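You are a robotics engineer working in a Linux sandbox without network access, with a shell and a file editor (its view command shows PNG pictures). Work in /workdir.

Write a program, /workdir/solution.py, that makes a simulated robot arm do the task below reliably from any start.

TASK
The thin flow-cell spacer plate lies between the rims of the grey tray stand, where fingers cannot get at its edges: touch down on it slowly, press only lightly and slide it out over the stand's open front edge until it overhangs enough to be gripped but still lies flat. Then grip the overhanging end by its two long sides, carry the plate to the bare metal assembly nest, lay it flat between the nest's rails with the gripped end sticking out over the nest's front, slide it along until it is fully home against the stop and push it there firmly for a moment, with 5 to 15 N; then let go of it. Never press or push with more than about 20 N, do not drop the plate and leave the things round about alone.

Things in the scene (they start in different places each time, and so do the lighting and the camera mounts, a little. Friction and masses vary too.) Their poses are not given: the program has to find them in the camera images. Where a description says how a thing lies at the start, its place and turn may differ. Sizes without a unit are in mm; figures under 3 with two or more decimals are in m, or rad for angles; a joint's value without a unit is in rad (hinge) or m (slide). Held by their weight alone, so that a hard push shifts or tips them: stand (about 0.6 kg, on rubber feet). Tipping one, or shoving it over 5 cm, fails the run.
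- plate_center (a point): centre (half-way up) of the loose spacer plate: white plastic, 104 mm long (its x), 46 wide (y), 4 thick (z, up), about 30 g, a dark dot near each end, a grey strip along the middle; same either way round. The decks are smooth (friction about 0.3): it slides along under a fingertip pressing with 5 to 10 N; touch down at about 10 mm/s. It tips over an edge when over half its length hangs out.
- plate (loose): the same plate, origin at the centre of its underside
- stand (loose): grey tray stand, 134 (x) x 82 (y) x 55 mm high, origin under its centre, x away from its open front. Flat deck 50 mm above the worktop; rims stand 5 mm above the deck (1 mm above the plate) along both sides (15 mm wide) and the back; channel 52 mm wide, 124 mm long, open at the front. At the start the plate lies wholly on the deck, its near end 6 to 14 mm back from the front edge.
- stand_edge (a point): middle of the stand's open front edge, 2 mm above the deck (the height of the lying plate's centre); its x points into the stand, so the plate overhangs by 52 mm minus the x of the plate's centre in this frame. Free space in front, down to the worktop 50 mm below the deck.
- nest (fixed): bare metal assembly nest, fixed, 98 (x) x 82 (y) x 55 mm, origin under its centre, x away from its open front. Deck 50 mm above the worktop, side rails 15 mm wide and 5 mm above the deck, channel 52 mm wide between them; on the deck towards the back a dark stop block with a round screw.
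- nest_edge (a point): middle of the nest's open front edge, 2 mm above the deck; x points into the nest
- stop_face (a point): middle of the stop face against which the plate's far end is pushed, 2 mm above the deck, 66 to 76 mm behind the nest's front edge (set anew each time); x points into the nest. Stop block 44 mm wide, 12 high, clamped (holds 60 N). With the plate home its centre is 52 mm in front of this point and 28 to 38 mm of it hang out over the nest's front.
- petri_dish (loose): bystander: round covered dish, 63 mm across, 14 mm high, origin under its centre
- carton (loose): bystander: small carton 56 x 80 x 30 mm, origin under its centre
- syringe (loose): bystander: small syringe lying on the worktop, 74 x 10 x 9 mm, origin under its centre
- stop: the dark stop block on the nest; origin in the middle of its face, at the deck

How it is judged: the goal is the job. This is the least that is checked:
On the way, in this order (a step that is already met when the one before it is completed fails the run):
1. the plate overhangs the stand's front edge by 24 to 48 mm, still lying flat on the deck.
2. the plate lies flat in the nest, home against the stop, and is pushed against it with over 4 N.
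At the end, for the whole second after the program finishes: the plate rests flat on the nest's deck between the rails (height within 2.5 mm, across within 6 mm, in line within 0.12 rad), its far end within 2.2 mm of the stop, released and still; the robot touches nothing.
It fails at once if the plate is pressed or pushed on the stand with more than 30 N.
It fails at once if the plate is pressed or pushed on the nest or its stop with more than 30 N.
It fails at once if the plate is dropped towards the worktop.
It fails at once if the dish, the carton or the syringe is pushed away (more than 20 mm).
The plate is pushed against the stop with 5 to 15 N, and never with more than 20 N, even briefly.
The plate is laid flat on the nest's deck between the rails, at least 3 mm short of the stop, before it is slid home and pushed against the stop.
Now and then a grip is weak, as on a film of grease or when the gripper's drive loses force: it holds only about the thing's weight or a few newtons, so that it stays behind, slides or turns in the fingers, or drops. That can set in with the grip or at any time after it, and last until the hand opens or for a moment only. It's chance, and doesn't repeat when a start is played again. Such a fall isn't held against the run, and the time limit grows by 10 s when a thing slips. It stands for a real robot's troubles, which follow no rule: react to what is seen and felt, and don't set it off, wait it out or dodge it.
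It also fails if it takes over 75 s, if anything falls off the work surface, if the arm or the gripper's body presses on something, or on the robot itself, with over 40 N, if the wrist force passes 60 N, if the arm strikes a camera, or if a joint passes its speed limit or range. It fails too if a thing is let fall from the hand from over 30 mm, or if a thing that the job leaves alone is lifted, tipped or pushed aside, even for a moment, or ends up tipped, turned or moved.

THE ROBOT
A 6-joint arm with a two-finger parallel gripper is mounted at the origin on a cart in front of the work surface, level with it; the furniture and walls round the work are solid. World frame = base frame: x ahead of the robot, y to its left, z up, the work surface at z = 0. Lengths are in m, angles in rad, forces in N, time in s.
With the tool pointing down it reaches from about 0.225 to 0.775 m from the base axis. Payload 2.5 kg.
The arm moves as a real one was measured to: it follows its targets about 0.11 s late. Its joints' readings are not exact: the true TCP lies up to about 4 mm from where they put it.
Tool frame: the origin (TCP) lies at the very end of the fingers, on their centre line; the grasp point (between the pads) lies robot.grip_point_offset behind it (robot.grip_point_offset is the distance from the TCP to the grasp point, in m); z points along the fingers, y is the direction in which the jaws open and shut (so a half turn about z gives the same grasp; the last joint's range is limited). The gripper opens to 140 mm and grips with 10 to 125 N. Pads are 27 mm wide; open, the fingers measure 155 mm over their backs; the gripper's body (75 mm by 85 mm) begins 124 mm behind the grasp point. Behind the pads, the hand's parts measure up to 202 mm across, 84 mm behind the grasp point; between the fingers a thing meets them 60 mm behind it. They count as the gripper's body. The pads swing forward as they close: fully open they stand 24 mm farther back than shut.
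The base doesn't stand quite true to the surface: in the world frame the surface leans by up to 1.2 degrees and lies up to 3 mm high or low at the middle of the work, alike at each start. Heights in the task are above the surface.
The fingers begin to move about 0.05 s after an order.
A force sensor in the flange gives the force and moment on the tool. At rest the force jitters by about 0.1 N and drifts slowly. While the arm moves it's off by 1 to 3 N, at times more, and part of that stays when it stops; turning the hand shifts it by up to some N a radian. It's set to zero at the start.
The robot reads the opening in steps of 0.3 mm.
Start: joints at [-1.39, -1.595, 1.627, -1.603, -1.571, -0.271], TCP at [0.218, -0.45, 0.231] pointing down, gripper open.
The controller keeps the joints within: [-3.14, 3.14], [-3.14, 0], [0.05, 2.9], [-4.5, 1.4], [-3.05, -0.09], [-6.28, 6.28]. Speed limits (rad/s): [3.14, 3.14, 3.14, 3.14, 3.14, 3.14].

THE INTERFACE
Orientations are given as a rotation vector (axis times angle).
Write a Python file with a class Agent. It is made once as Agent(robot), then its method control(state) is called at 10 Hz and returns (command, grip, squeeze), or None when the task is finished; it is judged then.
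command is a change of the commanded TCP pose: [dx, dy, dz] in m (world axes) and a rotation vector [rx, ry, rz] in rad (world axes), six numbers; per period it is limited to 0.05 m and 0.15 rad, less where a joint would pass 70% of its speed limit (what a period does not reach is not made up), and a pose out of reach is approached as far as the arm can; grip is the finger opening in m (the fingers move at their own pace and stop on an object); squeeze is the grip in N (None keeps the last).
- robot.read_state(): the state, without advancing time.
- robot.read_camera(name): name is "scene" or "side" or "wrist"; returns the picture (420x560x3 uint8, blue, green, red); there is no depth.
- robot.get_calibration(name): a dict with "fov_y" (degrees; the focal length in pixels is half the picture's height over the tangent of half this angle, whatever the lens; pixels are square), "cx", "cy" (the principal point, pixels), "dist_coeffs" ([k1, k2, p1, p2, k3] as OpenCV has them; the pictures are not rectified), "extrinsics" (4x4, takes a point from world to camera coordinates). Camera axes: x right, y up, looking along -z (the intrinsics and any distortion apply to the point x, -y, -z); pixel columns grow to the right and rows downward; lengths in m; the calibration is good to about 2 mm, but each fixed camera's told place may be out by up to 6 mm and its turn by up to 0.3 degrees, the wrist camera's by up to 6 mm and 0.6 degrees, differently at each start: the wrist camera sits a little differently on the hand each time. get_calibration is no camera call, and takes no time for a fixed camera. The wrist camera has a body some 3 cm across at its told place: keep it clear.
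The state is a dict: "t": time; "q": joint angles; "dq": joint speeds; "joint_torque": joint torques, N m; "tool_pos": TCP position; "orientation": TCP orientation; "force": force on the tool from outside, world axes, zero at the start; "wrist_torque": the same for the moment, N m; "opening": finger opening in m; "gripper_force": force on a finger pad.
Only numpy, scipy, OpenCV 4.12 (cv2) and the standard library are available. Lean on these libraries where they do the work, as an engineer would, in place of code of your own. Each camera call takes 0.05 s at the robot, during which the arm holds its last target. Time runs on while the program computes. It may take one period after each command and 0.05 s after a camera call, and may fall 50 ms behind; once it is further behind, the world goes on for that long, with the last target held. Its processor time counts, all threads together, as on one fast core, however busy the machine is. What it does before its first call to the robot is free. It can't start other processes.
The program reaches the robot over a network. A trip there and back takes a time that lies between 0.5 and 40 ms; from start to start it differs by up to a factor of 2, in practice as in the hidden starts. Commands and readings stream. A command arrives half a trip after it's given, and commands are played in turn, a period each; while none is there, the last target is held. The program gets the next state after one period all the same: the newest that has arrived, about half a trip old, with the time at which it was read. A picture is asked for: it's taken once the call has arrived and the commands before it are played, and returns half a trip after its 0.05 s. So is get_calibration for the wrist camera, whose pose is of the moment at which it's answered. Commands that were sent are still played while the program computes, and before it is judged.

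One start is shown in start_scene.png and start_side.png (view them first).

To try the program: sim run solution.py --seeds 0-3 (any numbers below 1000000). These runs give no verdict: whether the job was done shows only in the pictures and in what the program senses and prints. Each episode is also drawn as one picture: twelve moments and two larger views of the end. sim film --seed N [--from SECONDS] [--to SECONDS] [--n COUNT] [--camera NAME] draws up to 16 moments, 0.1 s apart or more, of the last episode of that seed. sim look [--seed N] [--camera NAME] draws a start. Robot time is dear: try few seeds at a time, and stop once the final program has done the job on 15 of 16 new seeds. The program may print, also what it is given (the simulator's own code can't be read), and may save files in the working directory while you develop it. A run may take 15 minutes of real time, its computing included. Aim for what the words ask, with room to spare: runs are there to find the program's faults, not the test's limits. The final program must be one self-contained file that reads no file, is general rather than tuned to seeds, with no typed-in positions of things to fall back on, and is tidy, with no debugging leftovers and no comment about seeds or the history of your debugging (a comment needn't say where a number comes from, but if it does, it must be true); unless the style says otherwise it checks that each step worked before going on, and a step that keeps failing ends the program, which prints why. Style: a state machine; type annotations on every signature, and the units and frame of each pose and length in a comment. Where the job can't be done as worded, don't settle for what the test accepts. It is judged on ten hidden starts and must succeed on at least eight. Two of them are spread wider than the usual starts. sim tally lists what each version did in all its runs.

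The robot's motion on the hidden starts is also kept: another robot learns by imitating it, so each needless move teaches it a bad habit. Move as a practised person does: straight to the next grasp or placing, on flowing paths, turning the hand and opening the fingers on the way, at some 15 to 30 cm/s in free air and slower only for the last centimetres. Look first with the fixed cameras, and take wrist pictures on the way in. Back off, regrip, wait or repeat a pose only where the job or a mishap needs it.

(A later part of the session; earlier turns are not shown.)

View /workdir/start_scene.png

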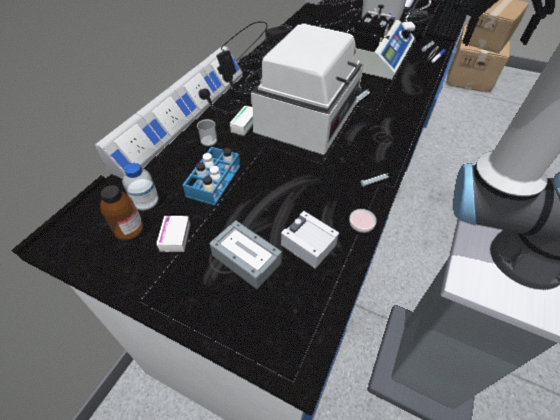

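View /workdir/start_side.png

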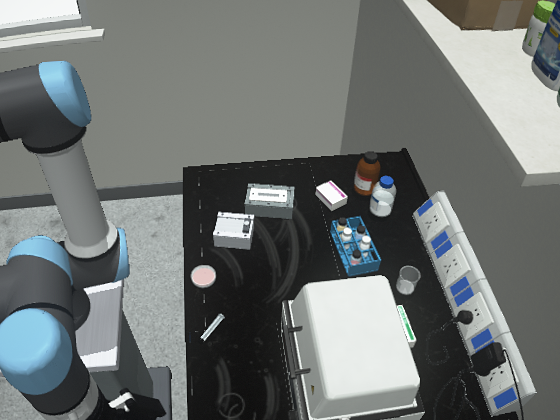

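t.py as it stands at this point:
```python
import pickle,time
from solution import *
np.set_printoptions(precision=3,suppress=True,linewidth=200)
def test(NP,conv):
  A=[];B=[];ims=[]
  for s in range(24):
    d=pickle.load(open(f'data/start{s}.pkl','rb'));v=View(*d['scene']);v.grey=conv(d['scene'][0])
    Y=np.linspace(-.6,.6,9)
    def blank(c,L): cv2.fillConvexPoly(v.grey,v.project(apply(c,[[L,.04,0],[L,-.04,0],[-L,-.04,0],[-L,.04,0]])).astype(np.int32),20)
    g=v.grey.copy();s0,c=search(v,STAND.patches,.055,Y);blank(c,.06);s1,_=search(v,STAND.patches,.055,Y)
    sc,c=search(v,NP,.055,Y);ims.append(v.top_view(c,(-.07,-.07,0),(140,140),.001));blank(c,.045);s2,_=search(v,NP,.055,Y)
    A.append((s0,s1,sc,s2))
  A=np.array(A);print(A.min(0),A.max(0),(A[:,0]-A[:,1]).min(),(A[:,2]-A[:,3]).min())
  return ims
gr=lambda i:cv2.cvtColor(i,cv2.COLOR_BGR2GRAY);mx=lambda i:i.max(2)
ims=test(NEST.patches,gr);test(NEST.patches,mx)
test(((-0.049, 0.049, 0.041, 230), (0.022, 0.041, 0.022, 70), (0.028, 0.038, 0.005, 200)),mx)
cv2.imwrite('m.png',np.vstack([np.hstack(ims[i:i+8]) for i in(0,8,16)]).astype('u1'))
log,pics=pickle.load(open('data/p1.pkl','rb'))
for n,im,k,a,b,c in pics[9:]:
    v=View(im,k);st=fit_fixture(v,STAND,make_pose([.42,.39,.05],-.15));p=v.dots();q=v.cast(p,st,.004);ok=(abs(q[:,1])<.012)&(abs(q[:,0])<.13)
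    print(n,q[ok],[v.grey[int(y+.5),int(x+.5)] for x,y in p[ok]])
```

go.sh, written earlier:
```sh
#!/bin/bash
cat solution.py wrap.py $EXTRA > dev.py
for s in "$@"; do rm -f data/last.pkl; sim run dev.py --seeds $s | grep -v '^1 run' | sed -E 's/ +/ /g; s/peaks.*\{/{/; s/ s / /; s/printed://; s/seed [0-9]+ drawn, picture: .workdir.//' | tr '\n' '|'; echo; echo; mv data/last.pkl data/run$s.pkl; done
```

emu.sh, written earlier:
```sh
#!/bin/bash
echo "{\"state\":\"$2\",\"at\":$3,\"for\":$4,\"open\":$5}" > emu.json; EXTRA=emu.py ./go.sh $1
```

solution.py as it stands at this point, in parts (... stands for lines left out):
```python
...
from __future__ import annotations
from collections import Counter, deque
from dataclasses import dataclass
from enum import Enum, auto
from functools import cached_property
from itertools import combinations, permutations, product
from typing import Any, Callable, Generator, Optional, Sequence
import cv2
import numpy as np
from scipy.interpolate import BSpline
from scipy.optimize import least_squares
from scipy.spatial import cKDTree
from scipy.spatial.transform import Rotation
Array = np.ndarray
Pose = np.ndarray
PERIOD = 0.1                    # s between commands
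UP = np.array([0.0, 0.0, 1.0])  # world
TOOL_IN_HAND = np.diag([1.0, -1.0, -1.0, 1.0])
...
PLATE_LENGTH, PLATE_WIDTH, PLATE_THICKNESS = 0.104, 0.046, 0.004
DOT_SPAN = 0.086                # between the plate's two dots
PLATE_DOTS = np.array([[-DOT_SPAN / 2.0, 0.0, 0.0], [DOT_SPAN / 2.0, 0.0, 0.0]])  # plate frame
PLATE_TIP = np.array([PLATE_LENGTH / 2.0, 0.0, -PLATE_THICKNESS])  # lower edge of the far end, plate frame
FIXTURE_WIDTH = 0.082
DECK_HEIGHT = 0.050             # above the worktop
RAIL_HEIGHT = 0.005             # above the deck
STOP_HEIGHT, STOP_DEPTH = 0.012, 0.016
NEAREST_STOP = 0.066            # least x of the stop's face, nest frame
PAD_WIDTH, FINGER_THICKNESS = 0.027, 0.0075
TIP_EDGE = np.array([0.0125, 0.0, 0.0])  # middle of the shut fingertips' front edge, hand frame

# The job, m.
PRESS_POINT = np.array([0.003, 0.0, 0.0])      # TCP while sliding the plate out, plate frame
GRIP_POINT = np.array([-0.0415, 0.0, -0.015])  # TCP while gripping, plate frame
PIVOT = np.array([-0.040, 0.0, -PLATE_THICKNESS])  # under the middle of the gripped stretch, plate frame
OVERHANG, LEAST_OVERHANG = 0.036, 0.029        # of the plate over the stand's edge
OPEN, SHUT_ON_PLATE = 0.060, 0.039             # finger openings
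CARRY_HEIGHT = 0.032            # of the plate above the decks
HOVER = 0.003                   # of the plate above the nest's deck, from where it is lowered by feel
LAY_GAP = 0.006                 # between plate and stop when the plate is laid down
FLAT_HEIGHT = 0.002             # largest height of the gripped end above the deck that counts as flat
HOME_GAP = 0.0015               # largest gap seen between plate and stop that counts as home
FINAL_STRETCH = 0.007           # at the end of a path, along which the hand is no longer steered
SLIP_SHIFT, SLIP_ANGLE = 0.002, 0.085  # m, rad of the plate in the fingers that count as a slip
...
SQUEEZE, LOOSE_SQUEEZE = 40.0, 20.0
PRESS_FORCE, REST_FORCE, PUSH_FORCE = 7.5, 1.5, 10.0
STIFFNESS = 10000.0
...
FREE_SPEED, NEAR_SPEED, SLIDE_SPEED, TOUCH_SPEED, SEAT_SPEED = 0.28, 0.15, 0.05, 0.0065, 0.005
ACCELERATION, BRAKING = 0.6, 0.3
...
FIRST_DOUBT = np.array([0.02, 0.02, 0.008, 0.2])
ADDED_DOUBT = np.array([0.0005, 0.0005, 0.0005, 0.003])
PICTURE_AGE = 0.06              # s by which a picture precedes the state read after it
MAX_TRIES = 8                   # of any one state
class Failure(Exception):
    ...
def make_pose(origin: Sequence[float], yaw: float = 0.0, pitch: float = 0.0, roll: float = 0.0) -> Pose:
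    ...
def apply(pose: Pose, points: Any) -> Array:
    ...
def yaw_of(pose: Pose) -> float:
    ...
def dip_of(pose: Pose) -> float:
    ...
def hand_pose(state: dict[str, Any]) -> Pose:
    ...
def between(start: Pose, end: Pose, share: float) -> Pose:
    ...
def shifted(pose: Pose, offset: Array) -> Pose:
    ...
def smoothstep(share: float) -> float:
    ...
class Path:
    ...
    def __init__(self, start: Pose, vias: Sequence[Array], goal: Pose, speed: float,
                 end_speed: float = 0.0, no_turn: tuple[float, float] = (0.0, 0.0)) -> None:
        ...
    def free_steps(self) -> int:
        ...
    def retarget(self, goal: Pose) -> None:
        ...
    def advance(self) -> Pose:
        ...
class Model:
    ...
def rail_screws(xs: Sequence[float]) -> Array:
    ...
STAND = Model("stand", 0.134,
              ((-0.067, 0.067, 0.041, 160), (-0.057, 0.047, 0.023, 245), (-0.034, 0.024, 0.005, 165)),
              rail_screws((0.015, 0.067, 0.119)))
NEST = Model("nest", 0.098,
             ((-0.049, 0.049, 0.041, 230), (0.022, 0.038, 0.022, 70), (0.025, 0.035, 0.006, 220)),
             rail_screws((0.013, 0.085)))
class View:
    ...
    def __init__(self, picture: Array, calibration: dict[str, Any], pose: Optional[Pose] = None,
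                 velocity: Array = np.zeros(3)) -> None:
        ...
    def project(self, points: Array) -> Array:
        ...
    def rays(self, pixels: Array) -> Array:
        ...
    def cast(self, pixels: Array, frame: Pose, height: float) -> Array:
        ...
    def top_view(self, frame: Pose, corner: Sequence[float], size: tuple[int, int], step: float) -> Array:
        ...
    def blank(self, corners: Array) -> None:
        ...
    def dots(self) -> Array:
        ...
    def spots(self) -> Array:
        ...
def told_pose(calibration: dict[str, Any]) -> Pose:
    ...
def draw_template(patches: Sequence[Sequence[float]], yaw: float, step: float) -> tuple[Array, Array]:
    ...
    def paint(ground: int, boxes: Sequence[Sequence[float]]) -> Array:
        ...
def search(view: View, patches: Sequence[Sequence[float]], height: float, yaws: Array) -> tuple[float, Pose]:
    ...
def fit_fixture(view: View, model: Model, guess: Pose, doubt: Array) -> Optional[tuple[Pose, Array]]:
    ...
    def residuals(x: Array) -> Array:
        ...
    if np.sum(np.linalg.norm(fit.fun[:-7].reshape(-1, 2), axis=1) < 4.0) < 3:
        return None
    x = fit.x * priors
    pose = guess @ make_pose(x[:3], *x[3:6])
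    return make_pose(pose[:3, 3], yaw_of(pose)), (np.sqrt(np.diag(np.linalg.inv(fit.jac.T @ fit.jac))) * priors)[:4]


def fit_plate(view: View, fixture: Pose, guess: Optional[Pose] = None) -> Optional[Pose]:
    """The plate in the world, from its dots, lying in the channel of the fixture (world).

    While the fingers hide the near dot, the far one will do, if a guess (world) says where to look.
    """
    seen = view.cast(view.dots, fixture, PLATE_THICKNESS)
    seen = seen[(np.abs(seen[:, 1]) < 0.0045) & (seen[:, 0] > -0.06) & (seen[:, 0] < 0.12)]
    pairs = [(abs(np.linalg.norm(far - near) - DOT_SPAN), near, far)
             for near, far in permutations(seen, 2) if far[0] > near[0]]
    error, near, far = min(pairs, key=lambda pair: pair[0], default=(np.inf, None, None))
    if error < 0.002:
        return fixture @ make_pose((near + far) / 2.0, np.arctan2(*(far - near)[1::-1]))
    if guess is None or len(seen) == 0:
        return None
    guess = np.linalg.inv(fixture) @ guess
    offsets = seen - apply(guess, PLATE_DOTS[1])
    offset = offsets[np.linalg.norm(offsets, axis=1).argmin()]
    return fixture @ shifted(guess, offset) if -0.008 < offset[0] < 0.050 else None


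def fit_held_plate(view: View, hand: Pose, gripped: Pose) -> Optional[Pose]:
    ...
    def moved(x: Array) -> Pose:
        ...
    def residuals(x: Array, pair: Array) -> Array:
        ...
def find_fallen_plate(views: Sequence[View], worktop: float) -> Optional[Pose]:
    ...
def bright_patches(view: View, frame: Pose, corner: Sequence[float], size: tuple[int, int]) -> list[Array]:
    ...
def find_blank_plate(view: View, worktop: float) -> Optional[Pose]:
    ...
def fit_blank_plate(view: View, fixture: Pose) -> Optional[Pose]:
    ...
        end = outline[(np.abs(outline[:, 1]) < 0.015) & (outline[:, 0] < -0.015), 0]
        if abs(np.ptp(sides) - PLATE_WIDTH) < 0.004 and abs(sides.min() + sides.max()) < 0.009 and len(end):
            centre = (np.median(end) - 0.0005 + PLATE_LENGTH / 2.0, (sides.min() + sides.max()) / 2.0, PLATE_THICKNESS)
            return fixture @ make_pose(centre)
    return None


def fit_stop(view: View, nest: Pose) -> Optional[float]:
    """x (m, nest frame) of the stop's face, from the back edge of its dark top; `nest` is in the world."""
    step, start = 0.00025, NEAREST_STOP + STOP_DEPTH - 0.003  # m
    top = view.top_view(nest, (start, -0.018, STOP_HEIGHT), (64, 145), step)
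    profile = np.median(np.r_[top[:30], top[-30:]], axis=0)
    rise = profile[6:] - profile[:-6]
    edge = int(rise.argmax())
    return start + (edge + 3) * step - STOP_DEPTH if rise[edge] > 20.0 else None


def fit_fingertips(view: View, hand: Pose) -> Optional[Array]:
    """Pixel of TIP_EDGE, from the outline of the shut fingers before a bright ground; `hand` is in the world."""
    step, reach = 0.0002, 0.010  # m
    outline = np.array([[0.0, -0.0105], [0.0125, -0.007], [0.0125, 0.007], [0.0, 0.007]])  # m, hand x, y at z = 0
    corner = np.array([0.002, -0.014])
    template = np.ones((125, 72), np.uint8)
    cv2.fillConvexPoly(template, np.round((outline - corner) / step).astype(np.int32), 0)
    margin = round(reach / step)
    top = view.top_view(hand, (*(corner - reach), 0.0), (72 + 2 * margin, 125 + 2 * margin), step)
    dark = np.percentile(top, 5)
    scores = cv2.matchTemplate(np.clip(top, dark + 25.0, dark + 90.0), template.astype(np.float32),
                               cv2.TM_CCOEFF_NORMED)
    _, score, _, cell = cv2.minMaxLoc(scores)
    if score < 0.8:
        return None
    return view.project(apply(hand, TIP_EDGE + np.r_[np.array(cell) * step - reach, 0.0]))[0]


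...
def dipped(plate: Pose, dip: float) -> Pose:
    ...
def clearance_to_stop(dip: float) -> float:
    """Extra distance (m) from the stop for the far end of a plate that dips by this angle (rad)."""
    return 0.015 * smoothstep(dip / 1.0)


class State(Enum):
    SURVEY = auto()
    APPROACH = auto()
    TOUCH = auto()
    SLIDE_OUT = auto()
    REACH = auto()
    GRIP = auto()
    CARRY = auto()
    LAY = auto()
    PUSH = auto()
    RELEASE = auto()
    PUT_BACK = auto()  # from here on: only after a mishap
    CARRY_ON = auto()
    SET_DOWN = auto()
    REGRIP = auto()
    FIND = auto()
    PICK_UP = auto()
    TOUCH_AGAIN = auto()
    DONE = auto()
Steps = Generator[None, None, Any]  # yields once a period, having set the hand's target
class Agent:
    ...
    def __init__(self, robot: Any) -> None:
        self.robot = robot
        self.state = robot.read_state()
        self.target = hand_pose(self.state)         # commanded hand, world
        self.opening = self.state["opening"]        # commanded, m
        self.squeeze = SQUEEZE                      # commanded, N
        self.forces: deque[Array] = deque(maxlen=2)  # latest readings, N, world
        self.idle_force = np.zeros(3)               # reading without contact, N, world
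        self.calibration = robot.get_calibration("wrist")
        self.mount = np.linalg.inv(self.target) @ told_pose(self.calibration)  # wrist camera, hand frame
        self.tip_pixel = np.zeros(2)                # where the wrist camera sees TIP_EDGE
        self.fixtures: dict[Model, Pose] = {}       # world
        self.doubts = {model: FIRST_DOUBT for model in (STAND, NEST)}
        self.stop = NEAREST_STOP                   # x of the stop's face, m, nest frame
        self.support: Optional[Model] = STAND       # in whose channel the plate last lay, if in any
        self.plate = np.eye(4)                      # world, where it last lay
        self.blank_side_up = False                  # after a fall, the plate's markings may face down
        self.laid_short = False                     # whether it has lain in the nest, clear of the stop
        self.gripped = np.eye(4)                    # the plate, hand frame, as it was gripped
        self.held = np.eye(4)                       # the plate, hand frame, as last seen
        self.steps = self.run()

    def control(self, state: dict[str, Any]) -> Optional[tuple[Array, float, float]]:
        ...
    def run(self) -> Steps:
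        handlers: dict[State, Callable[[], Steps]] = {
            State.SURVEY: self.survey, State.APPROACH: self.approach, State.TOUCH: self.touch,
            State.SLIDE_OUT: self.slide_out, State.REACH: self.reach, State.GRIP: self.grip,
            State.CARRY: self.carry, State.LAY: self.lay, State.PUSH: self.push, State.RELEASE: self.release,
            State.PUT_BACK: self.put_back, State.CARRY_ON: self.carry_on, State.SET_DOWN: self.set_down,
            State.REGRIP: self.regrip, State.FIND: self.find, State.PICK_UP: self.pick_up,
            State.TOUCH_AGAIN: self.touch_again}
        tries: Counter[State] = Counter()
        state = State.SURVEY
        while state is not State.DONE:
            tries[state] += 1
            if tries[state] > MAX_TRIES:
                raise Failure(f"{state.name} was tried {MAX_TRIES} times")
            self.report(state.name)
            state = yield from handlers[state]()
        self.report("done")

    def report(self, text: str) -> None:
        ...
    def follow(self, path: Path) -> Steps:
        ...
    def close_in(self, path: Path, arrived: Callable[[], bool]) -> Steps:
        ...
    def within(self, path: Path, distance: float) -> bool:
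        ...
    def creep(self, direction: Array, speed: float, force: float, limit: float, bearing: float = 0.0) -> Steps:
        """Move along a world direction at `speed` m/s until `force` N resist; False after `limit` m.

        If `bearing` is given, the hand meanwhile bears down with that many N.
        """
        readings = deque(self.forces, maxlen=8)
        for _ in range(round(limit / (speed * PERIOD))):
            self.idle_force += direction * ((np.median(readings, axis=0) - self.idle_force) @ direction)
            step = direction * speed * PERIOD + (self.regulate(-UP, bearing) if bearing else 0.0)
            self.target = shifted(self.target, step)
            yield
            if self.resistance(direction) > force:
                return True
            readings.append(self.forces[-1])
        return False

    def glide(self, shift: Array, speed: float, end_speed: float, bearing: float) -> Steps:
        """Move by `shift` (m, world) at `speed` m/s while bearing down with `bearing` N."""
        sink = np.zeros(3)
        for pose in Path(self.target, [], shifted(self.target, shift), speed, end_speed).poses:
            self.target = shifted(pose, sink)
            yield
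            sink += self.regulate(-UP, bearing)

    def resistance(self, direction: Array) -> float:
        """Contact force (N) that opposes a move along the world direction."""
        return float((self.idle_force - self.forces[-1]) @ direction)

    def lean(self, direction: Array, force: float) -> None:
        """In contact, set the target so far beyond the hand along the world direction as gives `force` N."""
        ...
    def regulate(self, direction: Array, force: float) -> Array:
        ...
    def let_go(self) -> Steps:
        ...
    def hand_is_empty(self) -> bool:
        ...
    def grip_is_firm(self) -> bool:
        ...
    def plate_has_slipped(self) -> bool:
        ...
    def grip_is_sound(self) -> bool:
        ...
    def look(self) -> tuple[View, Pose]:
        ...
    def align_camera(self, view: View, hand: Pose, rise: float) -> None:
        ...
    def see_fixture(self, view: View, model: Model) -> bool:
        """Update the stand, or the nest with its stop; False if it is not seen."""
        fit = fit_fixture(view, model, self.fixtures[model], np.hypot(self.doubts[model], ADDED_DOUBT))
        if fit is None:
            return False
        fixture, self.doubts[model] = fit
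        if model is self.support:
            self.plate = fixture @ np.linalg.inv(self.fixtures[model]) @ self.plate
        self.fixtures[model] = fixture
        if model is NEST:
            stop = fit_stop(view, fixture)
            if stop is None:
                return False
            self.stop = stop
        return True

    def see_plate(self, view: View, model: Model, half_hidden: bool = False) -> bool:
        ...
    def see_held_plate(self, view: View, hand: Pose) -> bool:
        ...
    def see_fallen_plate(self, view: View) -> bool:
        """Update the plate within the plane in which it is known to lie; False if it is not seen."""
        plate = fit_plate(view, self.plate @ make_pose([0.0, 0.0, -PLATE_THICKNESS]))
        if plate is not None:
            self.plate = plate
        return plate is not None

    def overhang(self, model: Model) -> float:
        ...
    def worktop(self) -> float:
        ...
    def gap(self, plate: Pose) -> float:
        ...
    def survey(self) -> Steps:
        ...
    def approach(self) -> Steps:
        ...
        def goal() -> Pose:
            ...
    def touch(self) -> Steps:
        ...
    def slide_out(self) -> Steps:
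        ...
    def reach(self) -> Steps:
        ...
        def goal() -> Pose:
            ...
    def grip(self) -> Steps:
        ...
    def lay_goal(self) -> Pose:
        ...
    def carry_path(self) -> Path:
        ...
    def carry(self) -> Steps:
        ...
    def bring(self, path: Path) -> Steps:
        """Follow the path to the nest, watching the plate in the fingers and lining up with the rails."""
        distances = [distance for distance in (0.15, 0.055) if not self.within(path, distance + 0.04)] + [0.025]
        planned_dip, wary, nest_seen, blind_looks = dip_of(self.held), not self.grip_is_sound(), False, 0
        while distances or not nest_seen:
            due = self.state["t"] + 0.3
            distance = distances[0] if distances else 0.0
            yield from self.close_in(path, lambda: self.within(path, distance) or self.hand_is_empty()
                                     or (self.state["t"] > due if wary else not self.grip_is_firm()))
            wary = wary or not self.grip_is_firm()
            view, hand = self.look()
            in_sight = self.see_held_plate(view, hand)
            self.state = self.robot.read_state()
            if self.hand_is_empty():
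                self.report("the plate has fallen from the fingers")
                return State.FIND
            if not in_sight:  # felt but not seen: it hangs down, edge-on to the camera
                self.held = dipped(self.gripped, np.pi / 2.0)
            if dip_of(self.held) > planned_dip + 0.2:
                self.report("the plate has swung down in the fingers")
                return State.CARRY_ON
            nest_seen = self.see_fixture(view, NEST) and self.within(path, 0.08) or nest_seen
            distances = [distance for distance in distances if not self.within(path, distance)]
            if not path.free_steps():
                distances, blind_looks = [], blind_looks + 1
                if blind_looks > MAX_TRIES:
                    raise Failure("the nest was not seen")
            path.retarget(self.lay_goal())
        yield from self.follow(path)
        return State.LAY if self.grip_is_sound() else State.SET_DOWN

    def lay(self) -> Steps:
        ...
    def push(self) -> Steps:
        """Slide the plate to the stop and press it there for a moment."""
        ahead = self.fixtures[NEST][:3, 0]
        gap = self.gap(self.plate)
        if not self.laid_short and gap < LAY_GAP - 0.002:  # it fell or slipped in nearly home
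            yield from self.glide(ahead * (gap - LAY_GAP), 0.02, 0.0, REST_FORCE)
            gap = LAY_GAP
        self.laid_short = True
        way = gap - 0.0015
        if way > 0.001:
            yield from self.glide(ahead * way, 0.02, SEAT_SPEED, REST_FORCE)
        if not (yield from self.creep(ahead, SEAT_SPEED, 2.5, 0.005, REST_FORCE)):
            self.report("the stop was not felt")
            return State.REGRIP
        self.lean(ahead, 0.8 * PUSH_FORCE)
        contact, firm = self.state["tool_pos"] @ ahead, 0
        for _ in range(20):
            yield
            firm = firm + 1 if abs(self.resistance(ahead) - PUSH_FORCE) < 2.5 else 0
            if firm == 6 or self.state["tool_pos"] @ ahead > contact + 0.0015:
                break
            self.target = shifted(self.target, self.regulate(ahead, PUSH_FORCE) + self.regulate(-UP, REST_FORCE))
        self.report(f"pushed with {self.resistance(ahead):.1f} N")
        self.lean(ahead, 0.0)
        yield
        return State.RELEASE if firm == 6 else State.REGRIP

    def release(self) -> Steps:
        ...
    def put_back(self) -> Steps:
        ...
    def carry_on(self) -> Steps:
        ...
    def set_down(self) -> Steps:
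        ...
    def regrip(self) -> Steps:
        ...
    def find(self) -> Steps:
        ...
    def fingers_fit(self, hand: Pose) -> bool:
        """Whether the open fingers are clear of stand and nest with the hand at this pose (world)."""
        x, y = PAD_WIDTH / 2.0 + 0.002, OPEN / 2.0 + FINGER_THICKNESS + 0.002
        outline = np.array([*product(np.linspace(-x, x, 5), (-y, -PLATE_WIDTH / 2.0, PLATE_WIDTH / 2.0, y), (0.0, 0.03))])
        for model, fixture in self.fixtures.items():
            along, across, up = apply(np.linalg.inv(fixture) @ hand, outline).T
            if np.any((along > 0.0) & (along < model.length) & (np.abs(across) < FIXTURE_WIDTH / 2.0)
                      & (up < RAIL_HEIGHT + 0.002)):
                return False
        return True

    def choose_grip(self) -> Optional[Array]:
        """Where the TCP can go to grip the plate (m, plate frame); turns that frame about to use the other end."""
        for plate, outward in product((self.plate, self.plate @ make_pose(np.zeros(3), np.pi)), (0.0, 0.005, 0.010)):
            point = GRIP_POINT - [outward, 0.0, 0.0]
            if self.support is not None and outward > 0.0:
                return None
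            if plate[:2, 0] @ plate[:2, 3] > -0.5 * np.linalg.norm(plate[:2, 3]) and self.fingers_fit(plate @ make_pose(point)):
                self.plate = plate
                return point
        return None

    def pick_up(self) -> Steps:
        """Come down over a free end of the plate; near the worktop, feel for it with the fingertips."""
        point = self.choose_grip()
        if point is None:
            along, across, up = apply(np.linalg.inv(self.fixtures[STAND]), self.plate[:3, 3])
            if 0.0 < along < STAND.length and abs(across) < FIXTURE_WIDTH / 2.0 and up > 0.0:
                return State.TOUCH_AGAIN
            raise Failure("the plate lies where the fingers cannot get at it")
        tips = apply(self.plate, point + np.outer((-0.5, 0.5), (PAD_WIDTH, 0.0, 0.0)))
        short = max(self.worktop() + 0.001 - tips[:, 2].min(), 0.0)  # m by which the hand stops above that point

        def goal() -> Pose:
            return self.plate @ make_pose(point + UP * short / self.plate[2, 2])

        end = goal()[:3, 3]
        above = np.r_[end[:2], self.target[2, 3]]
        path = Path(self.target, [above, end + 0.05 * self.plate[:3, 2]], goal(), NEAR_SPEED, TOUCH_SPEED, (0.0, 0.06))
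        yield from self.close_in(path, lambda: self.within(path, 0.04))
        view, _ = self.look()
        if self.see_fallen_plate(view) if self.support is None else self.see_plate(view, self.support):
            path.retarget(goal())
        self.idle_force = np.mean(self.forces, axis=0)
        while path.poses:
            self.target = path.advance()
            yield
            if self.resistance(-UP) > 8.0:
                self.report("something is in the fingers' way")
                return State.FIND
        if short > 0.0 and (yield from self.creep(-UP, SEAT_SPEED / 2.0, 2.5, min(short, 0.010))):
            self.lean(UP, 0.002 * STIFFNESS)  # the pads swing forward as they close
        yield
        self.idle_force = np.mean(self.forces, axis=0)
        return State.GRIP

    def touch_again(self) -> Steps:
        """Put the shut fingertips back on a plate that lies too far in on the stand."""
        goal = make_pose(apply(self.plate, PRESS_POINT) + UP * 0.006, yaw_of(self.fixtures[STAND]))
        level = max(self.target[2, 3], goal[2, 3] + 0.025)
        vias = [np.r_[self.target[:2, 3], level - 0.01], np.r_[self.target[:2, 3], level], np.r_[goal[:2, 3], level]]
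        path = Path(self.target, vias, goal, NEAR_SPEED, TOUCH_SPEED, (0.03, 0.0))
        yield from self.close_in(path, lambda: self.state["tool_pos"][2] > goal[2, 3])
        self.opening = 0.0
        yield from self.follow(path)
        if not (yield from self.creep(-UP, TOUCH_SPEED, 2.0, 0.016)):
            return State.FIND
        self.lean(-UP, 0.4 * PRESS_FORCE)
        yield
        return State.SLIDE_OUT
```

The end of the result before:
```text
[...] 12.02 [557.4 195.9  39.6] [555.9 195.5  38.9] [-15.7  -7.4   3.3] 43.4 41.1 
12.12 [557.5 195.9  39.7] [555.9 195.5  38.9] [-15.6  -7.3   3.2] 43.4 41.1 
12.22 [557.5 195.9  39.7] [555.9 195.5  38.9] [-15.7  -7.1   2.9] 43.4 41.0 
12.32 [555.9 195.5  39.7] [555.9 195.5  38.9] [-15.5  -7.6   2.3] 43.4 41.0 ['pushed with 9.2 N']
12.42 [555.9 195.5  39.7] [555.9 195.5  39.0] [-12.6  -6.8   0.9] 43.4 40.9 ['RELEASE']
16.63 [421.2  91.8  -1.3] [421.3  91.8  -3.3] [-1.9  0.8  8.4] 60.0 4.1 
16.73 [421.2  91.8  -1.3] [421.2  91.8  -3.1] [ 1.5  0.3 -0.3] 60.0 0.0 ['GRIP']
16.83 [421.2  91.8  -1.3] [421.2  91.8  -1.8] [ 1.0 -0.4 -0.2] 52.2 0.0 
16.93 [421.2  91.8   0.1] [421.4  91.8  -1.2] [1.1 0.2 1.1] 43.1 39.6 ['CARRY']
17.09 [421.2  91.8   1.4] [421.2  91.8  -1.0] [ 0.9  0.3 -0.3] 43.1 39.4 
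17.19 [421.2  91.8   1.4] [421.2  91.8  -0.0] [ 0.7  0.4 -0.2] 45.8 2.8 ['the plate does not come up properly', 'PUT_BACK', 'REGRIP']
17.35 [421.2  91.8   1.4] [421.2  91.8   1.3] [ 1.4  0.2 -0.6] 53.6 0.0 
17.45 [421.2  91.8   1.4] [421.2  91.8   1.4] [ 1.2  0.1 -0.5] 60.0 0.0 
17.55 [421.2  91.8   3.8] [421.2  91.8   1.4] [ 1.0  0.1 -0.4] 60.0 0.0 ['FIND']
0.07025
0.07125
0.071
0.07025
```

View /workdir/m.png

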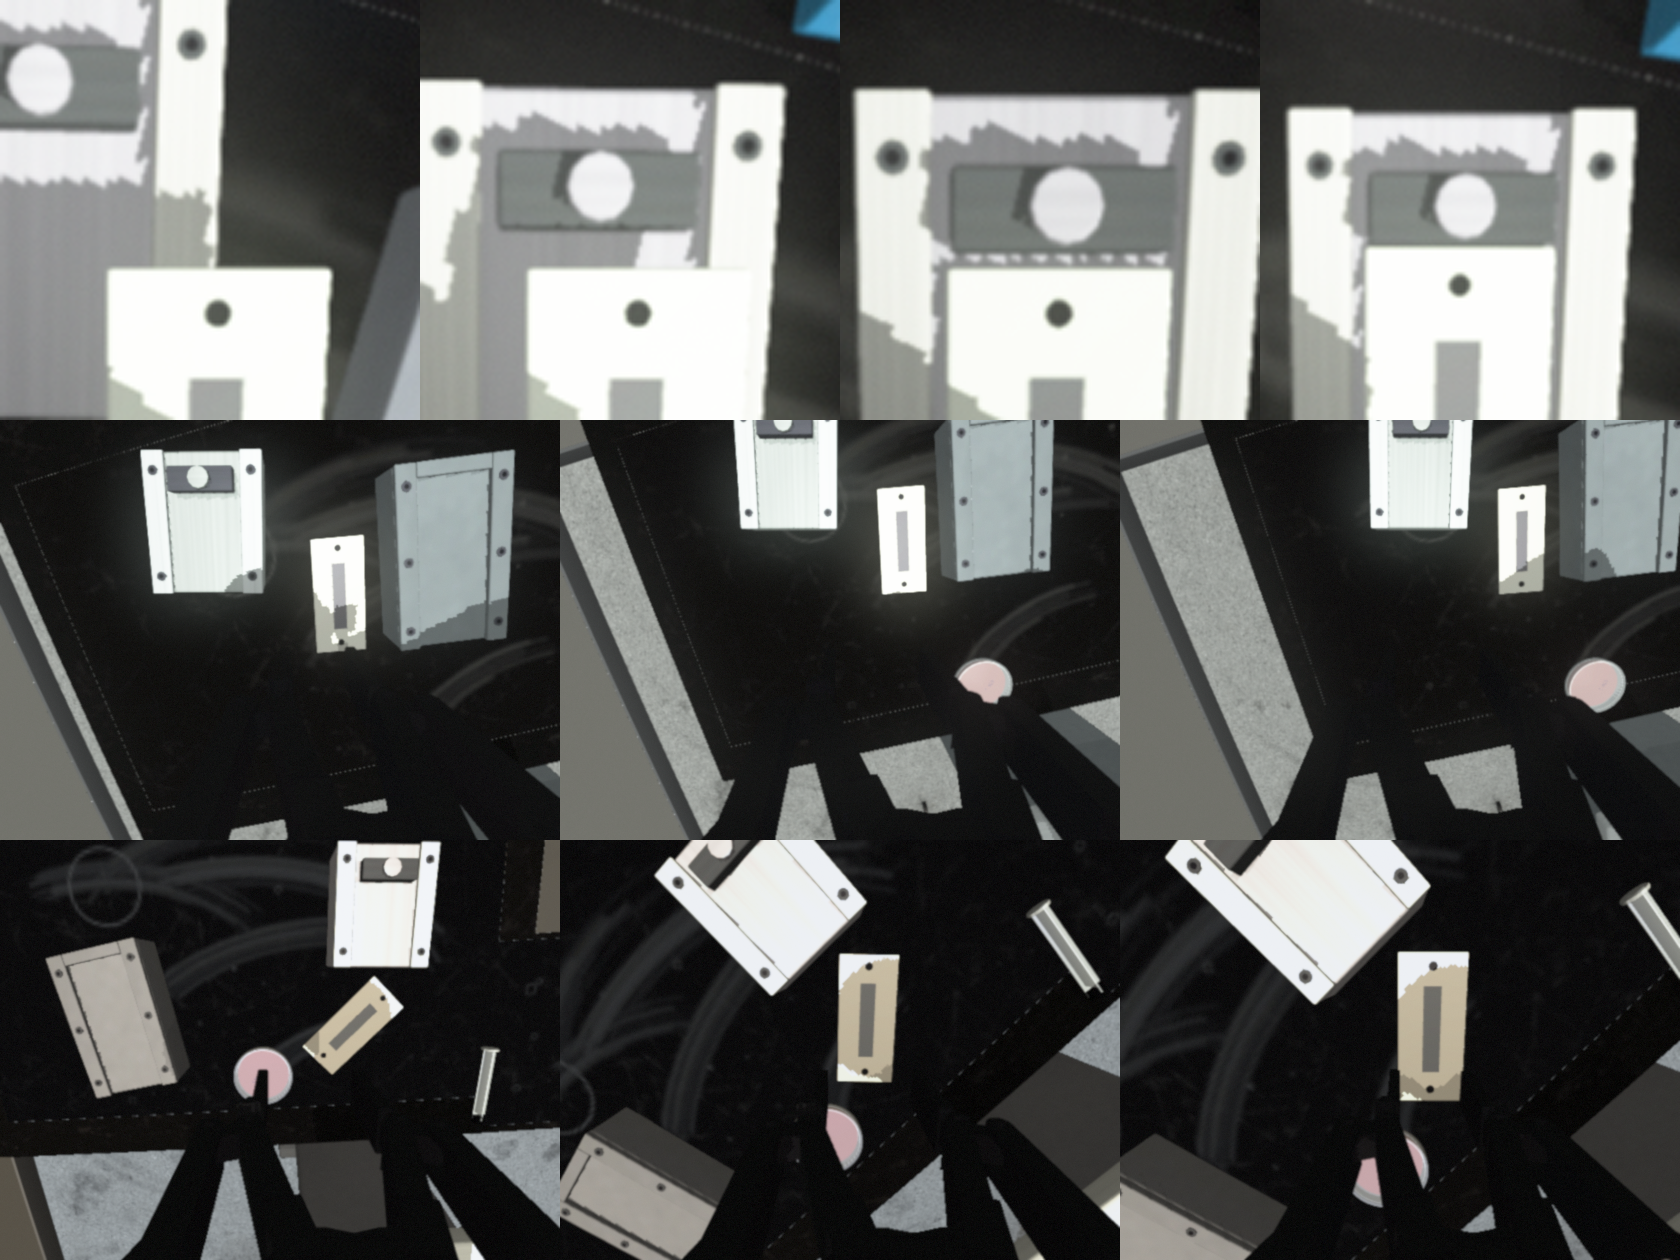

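```bash
cd /workdir; cat > t.py <<'E'
import pickle,glob
from solution import *
np.set_printoptions(precision=1,suppress=True,linewidth=220,floatmode='fixed')
def f2(view,nest,H,half):
    step=.00025
    x,y=np.meshgrid(np.arange(-32,33)*step,np.arange(-half,half+1)*step)
    T=(np.hypot(x,y)<.007).astype('f')
    top=view.top_view(nest,(.063,-half*step,H),(65+64,2*half+1),step)
    sc=cv2.matchTemplate(np.log(top+1),T,cv2.TM_CCOEFF_NORMED)[0]
    return .063+sc.argmax()*step,sc.max()
E_={};S=[]
for f in sorted(glob.glob('data/run*.pkl')):
    L=pickle.load(open(f,'rb'));rows=[];truth=None
    if not any('RELEASE'==t for _,t in L['txt']): continue
    tr=[t for t,x in L['txt'] if x=='RELEASE'][0]
    for i,vp,h,stand,nest,held,plate in L['looks']:
        _,im,st,_=L['pics'][i];v=View(im,L['cal'],h@L['mount'])
        if np.linalg.norm(st['tool_pos'][:2]-apply(nest,[-.025,0,0])[:2])>.08 or st['t']>tr+1.5: continue
        r=fit_fixture(v,NEST,nest,FIRST_DOUBT/2)
        if r is None: continue
        if st['t']>tr:
            p=fit_plate(v,r[0]);truth=None if p is None else apply(np.linalg.inv(r[0])@p,PLATE_TIP)[0]
        rows.append([f2(v,r[0],H,hf) for H,hf in((.016,44),(.018,44),(.016,60))])
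    if truth:
        R=np.array(rows);print(f[8:-4],round(truth*1e3,1),*[(R[:,k,0]-truth)*1e3 for k in range(3)],R[:,0,1].min().round(2))
E
python3 t.py
```

```text
0 66.1 [-0.1 -0.1 -0.1 -0.1] [-0.3 -0.3 -0.3 -0.1] [-0.3 -0.1 -0.1 -0.1] 0.86
1 73.8 [-0.1 -0.1 -0.3 -0.1] [-0.3 -0.3 -0.6 -0.3] [-0.1 -0.1 -0.3 -0.1] 0.85
10 73.7 [-0.2  0.1 -0.4 -0.4 -0.4] [-0.4  0.1 -0.7 -0.7 -0.4] [-0.2  0.1 -0.4 -0.4 -0.4] 0.9
11 68.8 [-0.0 -0.3 -0.3 -0.3] [-0.3 -0.5 -0.5 -0.5] [-0.3 -0.5 -0.5 -0.3] 0.76
12 68.6 [-1.1 -0.3 -0.3 -0.3] [-1.1 -0.6 -0.6 -0.6] [-0.8 -0.3 -0.3 -0.6] 0.68
14 73.3 [-0.0 -0.0 -0.3 -0.0] [-0.3 -0.3 -0.5 -0.3] [-0.3 -0.3 -0.3 -0.3] 0.68
15 75.3 [-0.3 -0.3 -0.1 -0.1] [-0.6 -0.6 -0.6 -0.3] [-0.6 -0.3 -0.3 -0.3] 0.81
16 72.9 [-0.1 -0.4 -0.4 -0.1] [-0.4 -0.6 -0.6 -0.4] [-0.1 -0.4 -0.4 -0.4] 0.8
17 76.1 [-0.3 -0.3 -0.3 -0.3] [-0.6 -0.6 -0.6 -0.6] [-0.3 -0.3 -0.3 -0.3] 0.82
18 74.8 [-0.3 -0.3 -0.3] [-0.5 -0.5 -0.3] [-0.5 -0.3 -0.3] 0.88
19 72.1 [-0.6 -0.4 -0.4 -0.4] [-0.9 -0.6 -0.6 -0.6] [-0.6 -0.6 -0.6 -0.4] 0.85
2 72.6 [-0.4 -0.4 -0.1] [-0.6 -0.4 -0.4] [-0.4 -0.4 -0.4] 0.84
20 66.8 [-0.0 -0.3 -0.3 -0.3 -0.3] [-0.5 -0.3 -0.3 -0.3 -0.3] [-0.0 -0.3 -0.3 -0.3 -0.3] 0.92
21 68.1 [-0.1 -0.1 -0.1 -0.1] [-0.3 -0.3 -0.3 -0.3] [-0.1 -0.1 -0.1 -0.3] 0.81
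22 69.3 [-0.3 -0.3 -0.3 -0.3] [-0.8 -0.6 -0.6 -0.6] [-0.6 -0.6 -0.6 -0.3] 0.85
3 71.7 [-0.2 -0.2 -0.5 -0.5] [-0.5 -0.5 -0.7 -0.5] [-0.2 -0.5 -0.5 -0.5] 0.87
4 73.8 [-0.0 -0.0 -0.3 -0.0] [-0.5 -0.5 -0.5 -0.3] [-0.3 -0.3 -0.5 -0.3] 0.8
5 75.7 [-0.5 -0.5 -0.5 -0.5] [-0.5 -0.7 -0.7 -0.7] [-0.5 -0.5 -0.5 -0.5] 0.86
6 75.8 [-0.1 -0.1 -0.1 -0.3] [-0.6 -0.3 -0.3 -0.6] [-0.3 -0.3 -0.3 -0.6] 0.8
7 70.3 [-0.0 -0.0 -0.0 -0.0 -0.0] [-0.3 -0.3 -0.3 -0.3 -0.3] [-0.0 -0.0 -0.0 -0.0 -0.3] 0.81
8 67.7 [-0.2 -0.2 -0.2 -0.2 -4.7  5.8  6.3 -4.7  5.8  9.8 -4.7  0.3  0.0  0.0  0.0 -0.2 -0.2 -0.2 -0.2 -0.2] [-0.5 -0.5 -0.5 -0.7 -4.7  4.8  5.5 -4.7  4.8  8.8 -4.7 -0.5 -0.7 -0.5 -0.5 -0.5 -0.5 -0.5 -0.5 -0.5] [-0.2 -0.5 -0.2 -0.5 -4.7  9.8 10.3 -4.7  9.8 11.3 -4.7  0.8 -0.7 -0.2 -0.2 -0.5 -0.2 -0.2 -0.2 -0.2] 0.0
9 74.4 [-0.4 -0.4 -0.4 -0.4 -0.4 -0.4] [-0.9 -0.7 -0.7 -0.7 -0.7 -0.7] [-0.7 -0.4 -0.7 -0.4 -0.7 -0.7] 0.84
```

```bash
cd /workdir; python3 - <<'E'
s=open('solution.py').read()
def rep(a,b,new):
    global s
    i=s.index(a);j=s.index(b,i) if b else len(s);s=s[:i]+new+s[j:]
def sub(a,b):
    global s
    assert a in s,a
    s=s.replace(a,b)
rep('def fit_stop(','def fit_fingertips','''def fit_stop(view: View, nest: Pose) -> tuple[float, float]:
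    """Score and x (m, nest frame) of the stop's face, from the bright screw in its middle; `nest` is in the world."""
    step, first = 0.00025, NEAREST_STOP - 0.003  # m
    y, x = np.mgrid[-44:45, -32:33] * step
    template = (np.hypot(x, y) < SCREW_RADIUS).astype(np.float32)
    top = view.top_view(nest, (first, y.min(), SCREW_HEIGHT), (x.shape[1] + 64, x.shape[0]), step)
    if top.min() == 0.0:  # partly outside the picture
        return 0.0, NEAREST_STOP
    scores = cv2.matchTemplate(np.log(top), template, cv2.TM_CCOEFF_NORMED)[0]
    return float(scores.max()), first + step * int(scores.argmax())


''')
sub("STOP_HEIGHT, STOP_DEPTH = 0.012, 0.016","SCREW_RADIUS, SCREW_HEIGHT = 0.007, 0.016  # of the stop's round screw; its top above the deck")
sub("        self.support: Optional","        self.stop_score = 0.0                       # of the best sighting of the stop; infinite once it is felt\n        self.support: Optional")
rep("        if model is NEST:\n            stop = fit_stop","        return True\n\n    def see_plate",'''        if model is NEST:
            self.stop_score, self.stop = max((self.stop_score, self.stop), fit_stop(view, fixture))
''')
sub("nest_seen = self.see_fixture(view, NEST) and self.within(path, 0.08) or nest_seen","""if self.see_fixture(view, NEST) and self.within(path, 0.08) and self.stop_score > 0.6:
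                nest_seen = True""")
sub('"the nest was not seen"','"the nest and its stop were not seen"')
rep('    def glide(','    def resistance(','''    def glide(self, shift: Array, speed: float, end_speed: float, bearing: float, force: float = np.inf) -> Steps:
        """Move by `shift` (m, world) at `speed` m/s, bearing down with `bearing` N; True if `force` N stop it."""
        sink = np.zeros(3)
        for pose in Path(self.target, [], shifted(self.target, shift), speed, end_speed).poses:
            self.target = shifted(pose, sink)
            yield
            if self.resistance(shift) > force * np.linalg.norm(shift):
                return True
            sink += self.regulate(-UP, bearing)
        return False

''')
rep('        way = gap - 0.0015','            self.report("the stop was not felt")','''        self.idle_force += ahead * ((np.mean(self.forces, axis=0) - self.idle_force) @ ahead)
        felt = gap > 0.003 and (yield from self.glide(ahead * (gap - 0.002), 0.012, SEAT_SPEED, REST_FORCE, 4.0))
        if not (felt or (yield from self.creep(ahead, SEAT_SPEED, 2.5, min(gap, 0.002) + 0.0035, REST_FORCE))):
''')
sub('''        self.lean(ahead, 0.0)
        yield
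        return State.RELEASE if firm == 6 else State.REGRIP
''','''        if firm == 6:
            self.plate = hand_pose(self.state) @ self.held
            self.stop, self.stop_score = self.stop - self.gap(self.plate), np.inf
        self.lean(ahead, 0.0)
        yield
        return State.RELEASE if firm == 6 else State.REGRIP
''')
rep('    def touch_again(',None,'''    def draw_free(self) -> Steps:
        """With the shut fingertips, draw a plate that cannot be gripped towards the robot."""
        shift = -0.035 * self.plate[:3, 0] * (1.0, 1.0, 0.0)  # m, world
        for model, fixture in self.fixtures.items():
            along, across, up = apply(np.linalg.inv(fixture), self.plate[:3, 3])
            if 0.0 < along < model.length and abs(across) < FIXTURE_WIDTH / 2.0 and up > 0.0:
                shift = fixture[:3, :3] @ [PLATE_LENGTH / 2.0 - OVERHANG - along, -across, 0.0]
        goal = make_pose(apply(self.plate, PRESS_POINT) + UP * 0.005, yaw_of(self.plate))
        level = max(self.target[2, 3], self.worktop() + DECK_HEIGHT + CARRY_HEIGHT)
        start, end = self.target[:2, 3], goal[:2, 3]
        vias = [np.r_[start, max(level - 0.01, self.target[2, 3])], np.r_[start, level], np.r_[end, level], np.r_[end, level - 0.01]]
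        path = Path(self.target, vias, goal, NEAR_SPEED, TOUCH_SPEED, (0.03, 0.04))
        yield from self.close_in(path, lambda: self.state["tool_pos"][2] > goal[2, 3] + 0.005)
        self.opening = 0.0
        yield from self.follow(path)
        if (yield from self.creep(-UP, SEAT_SPEED, 2.0, 0.012)):
            self.lean(-UP, PRESS_FORCE)
            yield
            yield from self.glide(shift, SLIDE_SPEED / 2.0, 0.0, PRESS_FORCE, 12.0)
        return State.FIND
''')
s=s.replace("TOUCH_AGAIN","DRAW_FREE").replace("self.touch_again","self.draw_free")
rep("            along, across, up = apply(np.linalg.inv(self.fixtures[STAND]), self.plate[:3, 3])\n            if 0.0 < along < STAND","        tips =","            return State.DRAW_FREE\n")
rep('    def choose_grip','    def pick_up','''    def choose_grip(self) -> Optional[Array]:
        """Where the TCP can go to grip the plate (m, plate frame); turns that frame about to use the other end."""
        if self.support is not None:
            return GRIP_POINT if self.support is NEST or self.overhang(STAND) > LEAST_OVERHANG else None
        ends = (self.plate, self.plate @ make_pose(np.zeros(3), np.pi))
        for plate, outward, aside in product(ends, (0.0, 0.005, 0.010), (0.0, 0.004, -0.004)):
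            point = GRIP_POINT + [-outward, aside, 0.0]
            faces_robot = plate[:2, 0] @ plate[:2, 3] < -0.5 * np.linalg.norm(plate[:2, 3])
            if not faces_robot and self.fingers_fit(plate @ make_pose(point)):
                self.plate = plate
                return point
        return None

''')
sub("FINGER_THICKNESS + 0.002\n","FINGER_THICKNESS + 0.0015\n")
sub("(np.abs(seen[:, 1]) < 0.0045)","(np.abs(seen[:, 1]) < aside)")
sub("def fit_plate(view: View, fixture: Pose, guess: Optional[Pose] = None)","def fit_plate(view: View, fixture: Pose, guess: Optional[Pose] = None, aside: float = 0.0045)")
sub("    While the fingers hide the near dot,","    The dots may be up to `aside` m off the middle. While the fingers hide the near dot,\n   ")
sub("-PLATE_THICKNESS]))\n        if plate is not None:","-PLATE_THICKNESS]), aside=0.012)\n        if plate is not None:")
open('solution.py','w').write(s)
E
sed -i 's/rows.append(.*/rows.append([fit_stop(v,r[0])[::-1]]*3)/; s/,\*\[(R\[:,k,0\].*/,(R[:,0,0]-truth)*1e3,R[:,0,1]*100)/' t.py; python3 t.py | grep -E '^(8|12|14|20) '
./go.sh 20 23 24; ./emu.sh 13 CARRY 0.85 0.15 0.05;  ./emu.sh 4 CARRY 0.5 0.15 0.05; ./emu.sh 11 CARRY 1.45 0.15 0.05
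```

```text
12 68.6 [-1.1 -0.3 -0.3 -0.3] [70.6 68.0 83.8 86.5]
14 73.3 [-0.0 -0.0 -0.3 -0.0] [89.3 68.2 89.2 91.6]
20 66.8 [-0.0 -0.3 -0.3 -0.3 -0.3] [92.1 91.9 92.7 92.4 92.7]
8 67.7 [-0.2 -0.2 -0.2 -1.7 -1.7 -1.7 -1.7 -1.7 -1.7 -1.7 -1.7 -1.7 -1.7  0.0  0.0 -0.2 -0.2 -0.2 -0.2 -0.2] [83.7 86.4 87.2  0.0  0.0  0.0  0.0  0.0  0.0  0.0  0.0  0.0  0.0 73.6 78.9 83.9 86.9 87.8 87.7 88.2]
seed 20: ran (15.35 s, 0.28 of it while the program computed)| {'wrist_N': 11.26, 'joint_speed': 0.24}| | 0.0 SURVEY| 0.0 APPROACH| 4.0 TOUCH| 5.4 SLIDE_OUT| 6.6 overhang 34.8 mm| 6.6 REACH| 7.9 GRIP| 8.1 CARRY| 9.9 LAY| 10.7 laid 6.3 mm short of the stop, 0.2 mm above the deck as seen| 10.7 PUSH| 13.0 pushed with 9.5 N| 13.1 RELEASE| 14.0 gap 0.6 mm, across -0.4 mm, turn 0.001 rad| 14.0 done|pics/film_63_20.png|

seed 23: ran (16.39 s, 0.25 of it while the program computed)| {'wrist_N': 12.03, 'joint_speed': 0.3}| | 0.0 SURVEY| 0.0 APPROACH| 4.5 TOUCH| 6.2 SLIDE_OUT| 7.4 overhang 34.9 mm| 7.4 REACH| 8.6 GRIP| 8.8 CARRY| 11.1 LAY| 11.8 laid 6.2 mm short of the stop, 0.2 mm above the deck as seen| 11.8 PUSH| 14.0 pushed with 9.2 N| 14.1 RELEASE| 15.0 gap 0.6 mm, across -0.0 mm, turn 0.002 rad| 15.0 done|pics/film_64_23.png|

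seed 24: ran (15.88 s, 0.28 of it while the program computed)| {'wrist_N': 9.9, 'joint_speed': 0.25}| | 0.0 SURVEY| 0.0 APPROACH| 4.0 TOUCH| 5.1 SLIDE_OUT| 6.4 overhang 34.9 mm| 6.4 REACH| 7.6 GRIP| 7.8 CARRY| 10.4 LAY| 11.3 laid 5.9 mm short of the stop, -0.2 mm above the deck as seen| 11.3 PUSH| 13.5 pushed with 9.1 N| 13.6 RELEASE| 14.5 gap 0.6 mm, across -0.4 mm, turn 0.002 rad| 14.5 done|pics/film_65_24.png|

seed 13: ran (25.83 s, 0.27 of it while the program computed)| {'wrist_N': 10.8, 'joint_speed': 0.26}| | 0.0 SURVEY| 0.0 APPROACH| 4.1 TOUCH| 5.6 SLIDE_OUT| 6.9 overhang 34.6 mm| 6.9 REACH| 8.1 GRIP| 8.3 CARRY| 9.4 the plate has slipped in the fingers and dips by 0.02 rad| 9.7 the plate has fallen from the fingers| 9.7 FIND| 12.2 the plate lies outside the channels| 12.2 PICK_UP| 16.5 GRIP| 16.7 CARRY| 18.9 SET_DOWN| 20.1 REGRIP| 20.9 GRIP| 21.1 PUSH| 23.5 pushed with 9.1 N| 23.6 RELEASE| 24.5 gap 0.7 mm, across -0.6 mm, turn 0.004 rad| 24.5 done|pics/film_66_13.png|

seed 4: ran (24.17 s, 0.26 of it while the program computed)| {'wrist_N': 11.75, 'joint_speed': 0.28}| | 0.0 SURVEY| 0.0 APPROACH| 4.9 TOUCH| 5.9 SLIDE_OUT| 7.1 overhang 34.7 mm| 7.1 REACH| 8.4 GRIP| 8.6 CARRY| 9.2 the plate has slipped in the fingers and dips by 0.04 rad| 9.6 the plate has fallen from the fingers| 9.6 FIND| 11.0 PICK_UP| 12.6 GRIP| 12.8 CARRY| 13.7 the plate has slipped in the fingers and dips by 0.16 rad| 15.7 SET_DOWN| 17.1 REGRIP| 17.8 GRIP| 18.0 PUSH| 19.6 the stop was not felt| 19.6 REGRIP| 20.2 GRIP| 20.4 PUSH| 21.8 pushed with 9.2 N| 21.9 RELEASE| 22.8 gap 0.6 mm, across 0.7 mm, turn 0.009 rad| 22.8 done|pics/film_67_4.png|

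seed 11: ran (26.8 s, 0.36 of it while the program computed)| {'wrist_N': 12.84, 'joint_speed': 0.37}| | 0.0 SURVEY| 0.0 APPROACH| 4.4 TOUCH| 5.5 SLIDE_OUT| 6.7 overhang 34.5 mm| 6.7 REACH| 8.0 GRIP| 8.2 CARRY| 10.2 the plate has fallen from the fingers| 10.2 FIND| 12.6 the plate lies outside the channels| 12.6 PICK_UP| 15.7 GRIP| 15.9 CARRY| 19.9 SET_DOWN| 21.1 REGRIP| 21.9 GRIP| 22.1 PUSH| 24.4 pushed with 9.2 N| 24.5 RELEASE| 25.4 gap 0.4 mm, across -0.2 mm, turn 0.000 rad| 25.4 done|pics/film_68_11.png|
```

```bash
cd /workdir; python3 - <<'E'
s=open('solution.py').read()
s=s.replace("            self.plate = hand_pose(self.state) @ self.held\n","            self.plate = shifted(hand_pose(self.state) @ self.held, -ahead * FINGER_GIVE)\n")
s=s.replace("TIP_EDGE = ","FINGER_GIVE = 0.0006            # by which the fingers yield under PUSH_FORCE\nTIP_EDGE = ",1)
open('solution.py','w').write(s)
E
cat > x1.py <<'E'

CARRY_HEIGHT=0.036
E
cat > x2.py <<'E'

_C=Agent
class Agent(_C):
    n=0
    def choose_grip(s):
        s.n+=1
        return None if s.n==1 else super().choose_grip()
E
cat > x3.py <<'E'

_C=Agent
class Agent(_C):
    def slide_out(s):
        global OVERHANG
        OVERHANG=0.018
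        yield from super().slide_out()
        OVERHANG=0.036
        return State.REACH
E
e(){ echo "{\"state\":\"$2\",\"at\":$3,\"for\":$4,\"open\":$5}" > emu.json; EXTRA="emu.py $6" ./go.sh $1; }
e 8 CARRY 1.45 0.15 0.05 x1.py; e 9 CARRY 1.2 0.15 0.05 x2.py; EXTRA=x3.py ./go.sh 22; e 15 CARRY 1.2 20 0.04598
```

```text
seed 8: ran (25.69 s, 0.29 of it while the program computed)| {'wrist_N': 13.08, 'joint_speed': 0.3}| | 0.0 SURVEY| 0.0 APPROACH| 4.6 TOUCH| 6.0 SLIDE_OUT| 7.3 overhang 34.8 mm| 7.3 REACH| 8.5 GRIP| 8.7 CARRY| 10.5 the plate has swung down in the fingers| 10.5 CARRY_ON| 10.8 the plate has fallen from the fingers| 10.8 FIND| 13.2 the plate lies blank side up| 13.2 PICK_UP| 16.5 GRIP| 16.7 CARRY| 18.9 SET_DOWN| 20.0 REGRIP| 20.9 GRIP| 21.1 PUSH| 23.3 pushed with 9.6 N| 23.4 RELEASE| 24.3 gap -0.1 mm, across 0.5 mm, turn -0.000 rad| 24.3 done|pics/film_69_8.png|

seed 9: ran (46.31 s, 0.28 of it while the program computed)| {'wrist_N': 42.49, 'joint_speed': 0.26}| | 0.0 SURVEY| 0.0 APPROACH| 4.0 TOUCH| 5.4 SLIDE_OUT| 6.7 overhang 34.8 mm| 6.7 REACH| 7.9 GRIP| 8.1 CARRY| 9.8 the plate has fallen from the fingers| 9.8 FIND| 12.3 the plate lies outside the channels| 12.3 PICK_UP| 12.3 DRAW_FREE| 17.8 FIND| 20.5 the plate lies outside the channels| 20.5 PICK_UP| 22.2 something is in the fingers' way| 22.2 FIND| 24.9 the plate lies outside the channels| 24.9 PICK_UP| 28.9 GRIP| 29.1 CARRY| 29.4 the plate does not come up properly| 29.4 PUT_BACK| 29.9 REGRIP| 30.2 FIND| 33.0 the plate lies outside the channels| 33.0 PICK_UP| 37.0 GRIP| 37.2 CARRY| 39.5 SET_DOWN| 40.6 REGRIP| 41.5 GRIP| 41.7 PUSH| 43.9 pushed with 9.1 N| 44.0 RELEASE| 44.9 gap -0.0 mm, across -0.3 mm, turn 0.002 rad| 44.9 done|pics/film_70_9.png|

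seed 22: ran (22.11 s, 0.28 of it while the program computed)| {'wrist_N': 10.71, 'joint_speed': 0.24}| | 0.0 SURVEY| 0.0 APPROACH| 4.0 TOUCH| 5.1 SLIDE_OUT| 6.0 overhang 16.7 mm| 6.0 REACH| 6.7 FIND| 8.2 PICK_UP| 8.2 DRAW_FREE| 11.9 FIND| 13.3 PICK_UP| 14.6 GRIP| 14.8 CARRY| 17.1 LAY| 17.9 laid 6.0 mm short of the stop, 0.1 mm above the deck as seen| 17.9 PUSH| 19.7 pushed with 8.5 N| 19.8 RELEASE| 20.7 gap -0.2 mm, across -0.2 mm, turn 0.001 rad| 20.7 done|pics/film_71_22.png|

seed 15: stopped at 22.72 s: the force at the wrist passed 60 N (22.72 s, 0.29 of it while the program computed)| {'wrist_N': 64.18, 'joint_speed': 0.29}| | 0.0 SURVEY| 0.0 APPROACH| 4.8 TOUCH| 6.3 SLIDE_OUT| 7.6 overhang 34.6 mm| 7.6 REACH| 8.9 GRIP| 9.1 CARRY| 10.8 the plate has slipped in the fingers and dips by 1.76 rad| 10.8 the plate has swung down in the fingers| 10.8 CARRY_ON| 13.3 SET_DOWN| 18.1 REGRIP| 18.4 FIND| 21.1 the plate lies blank side up| 21.1 PICK_UP| 22.7 something is in the fingers' way| 22.7 FIND|pics/film_72_15.png|

mv: cannot stat 'data/last.pkl': No such file or directory
```

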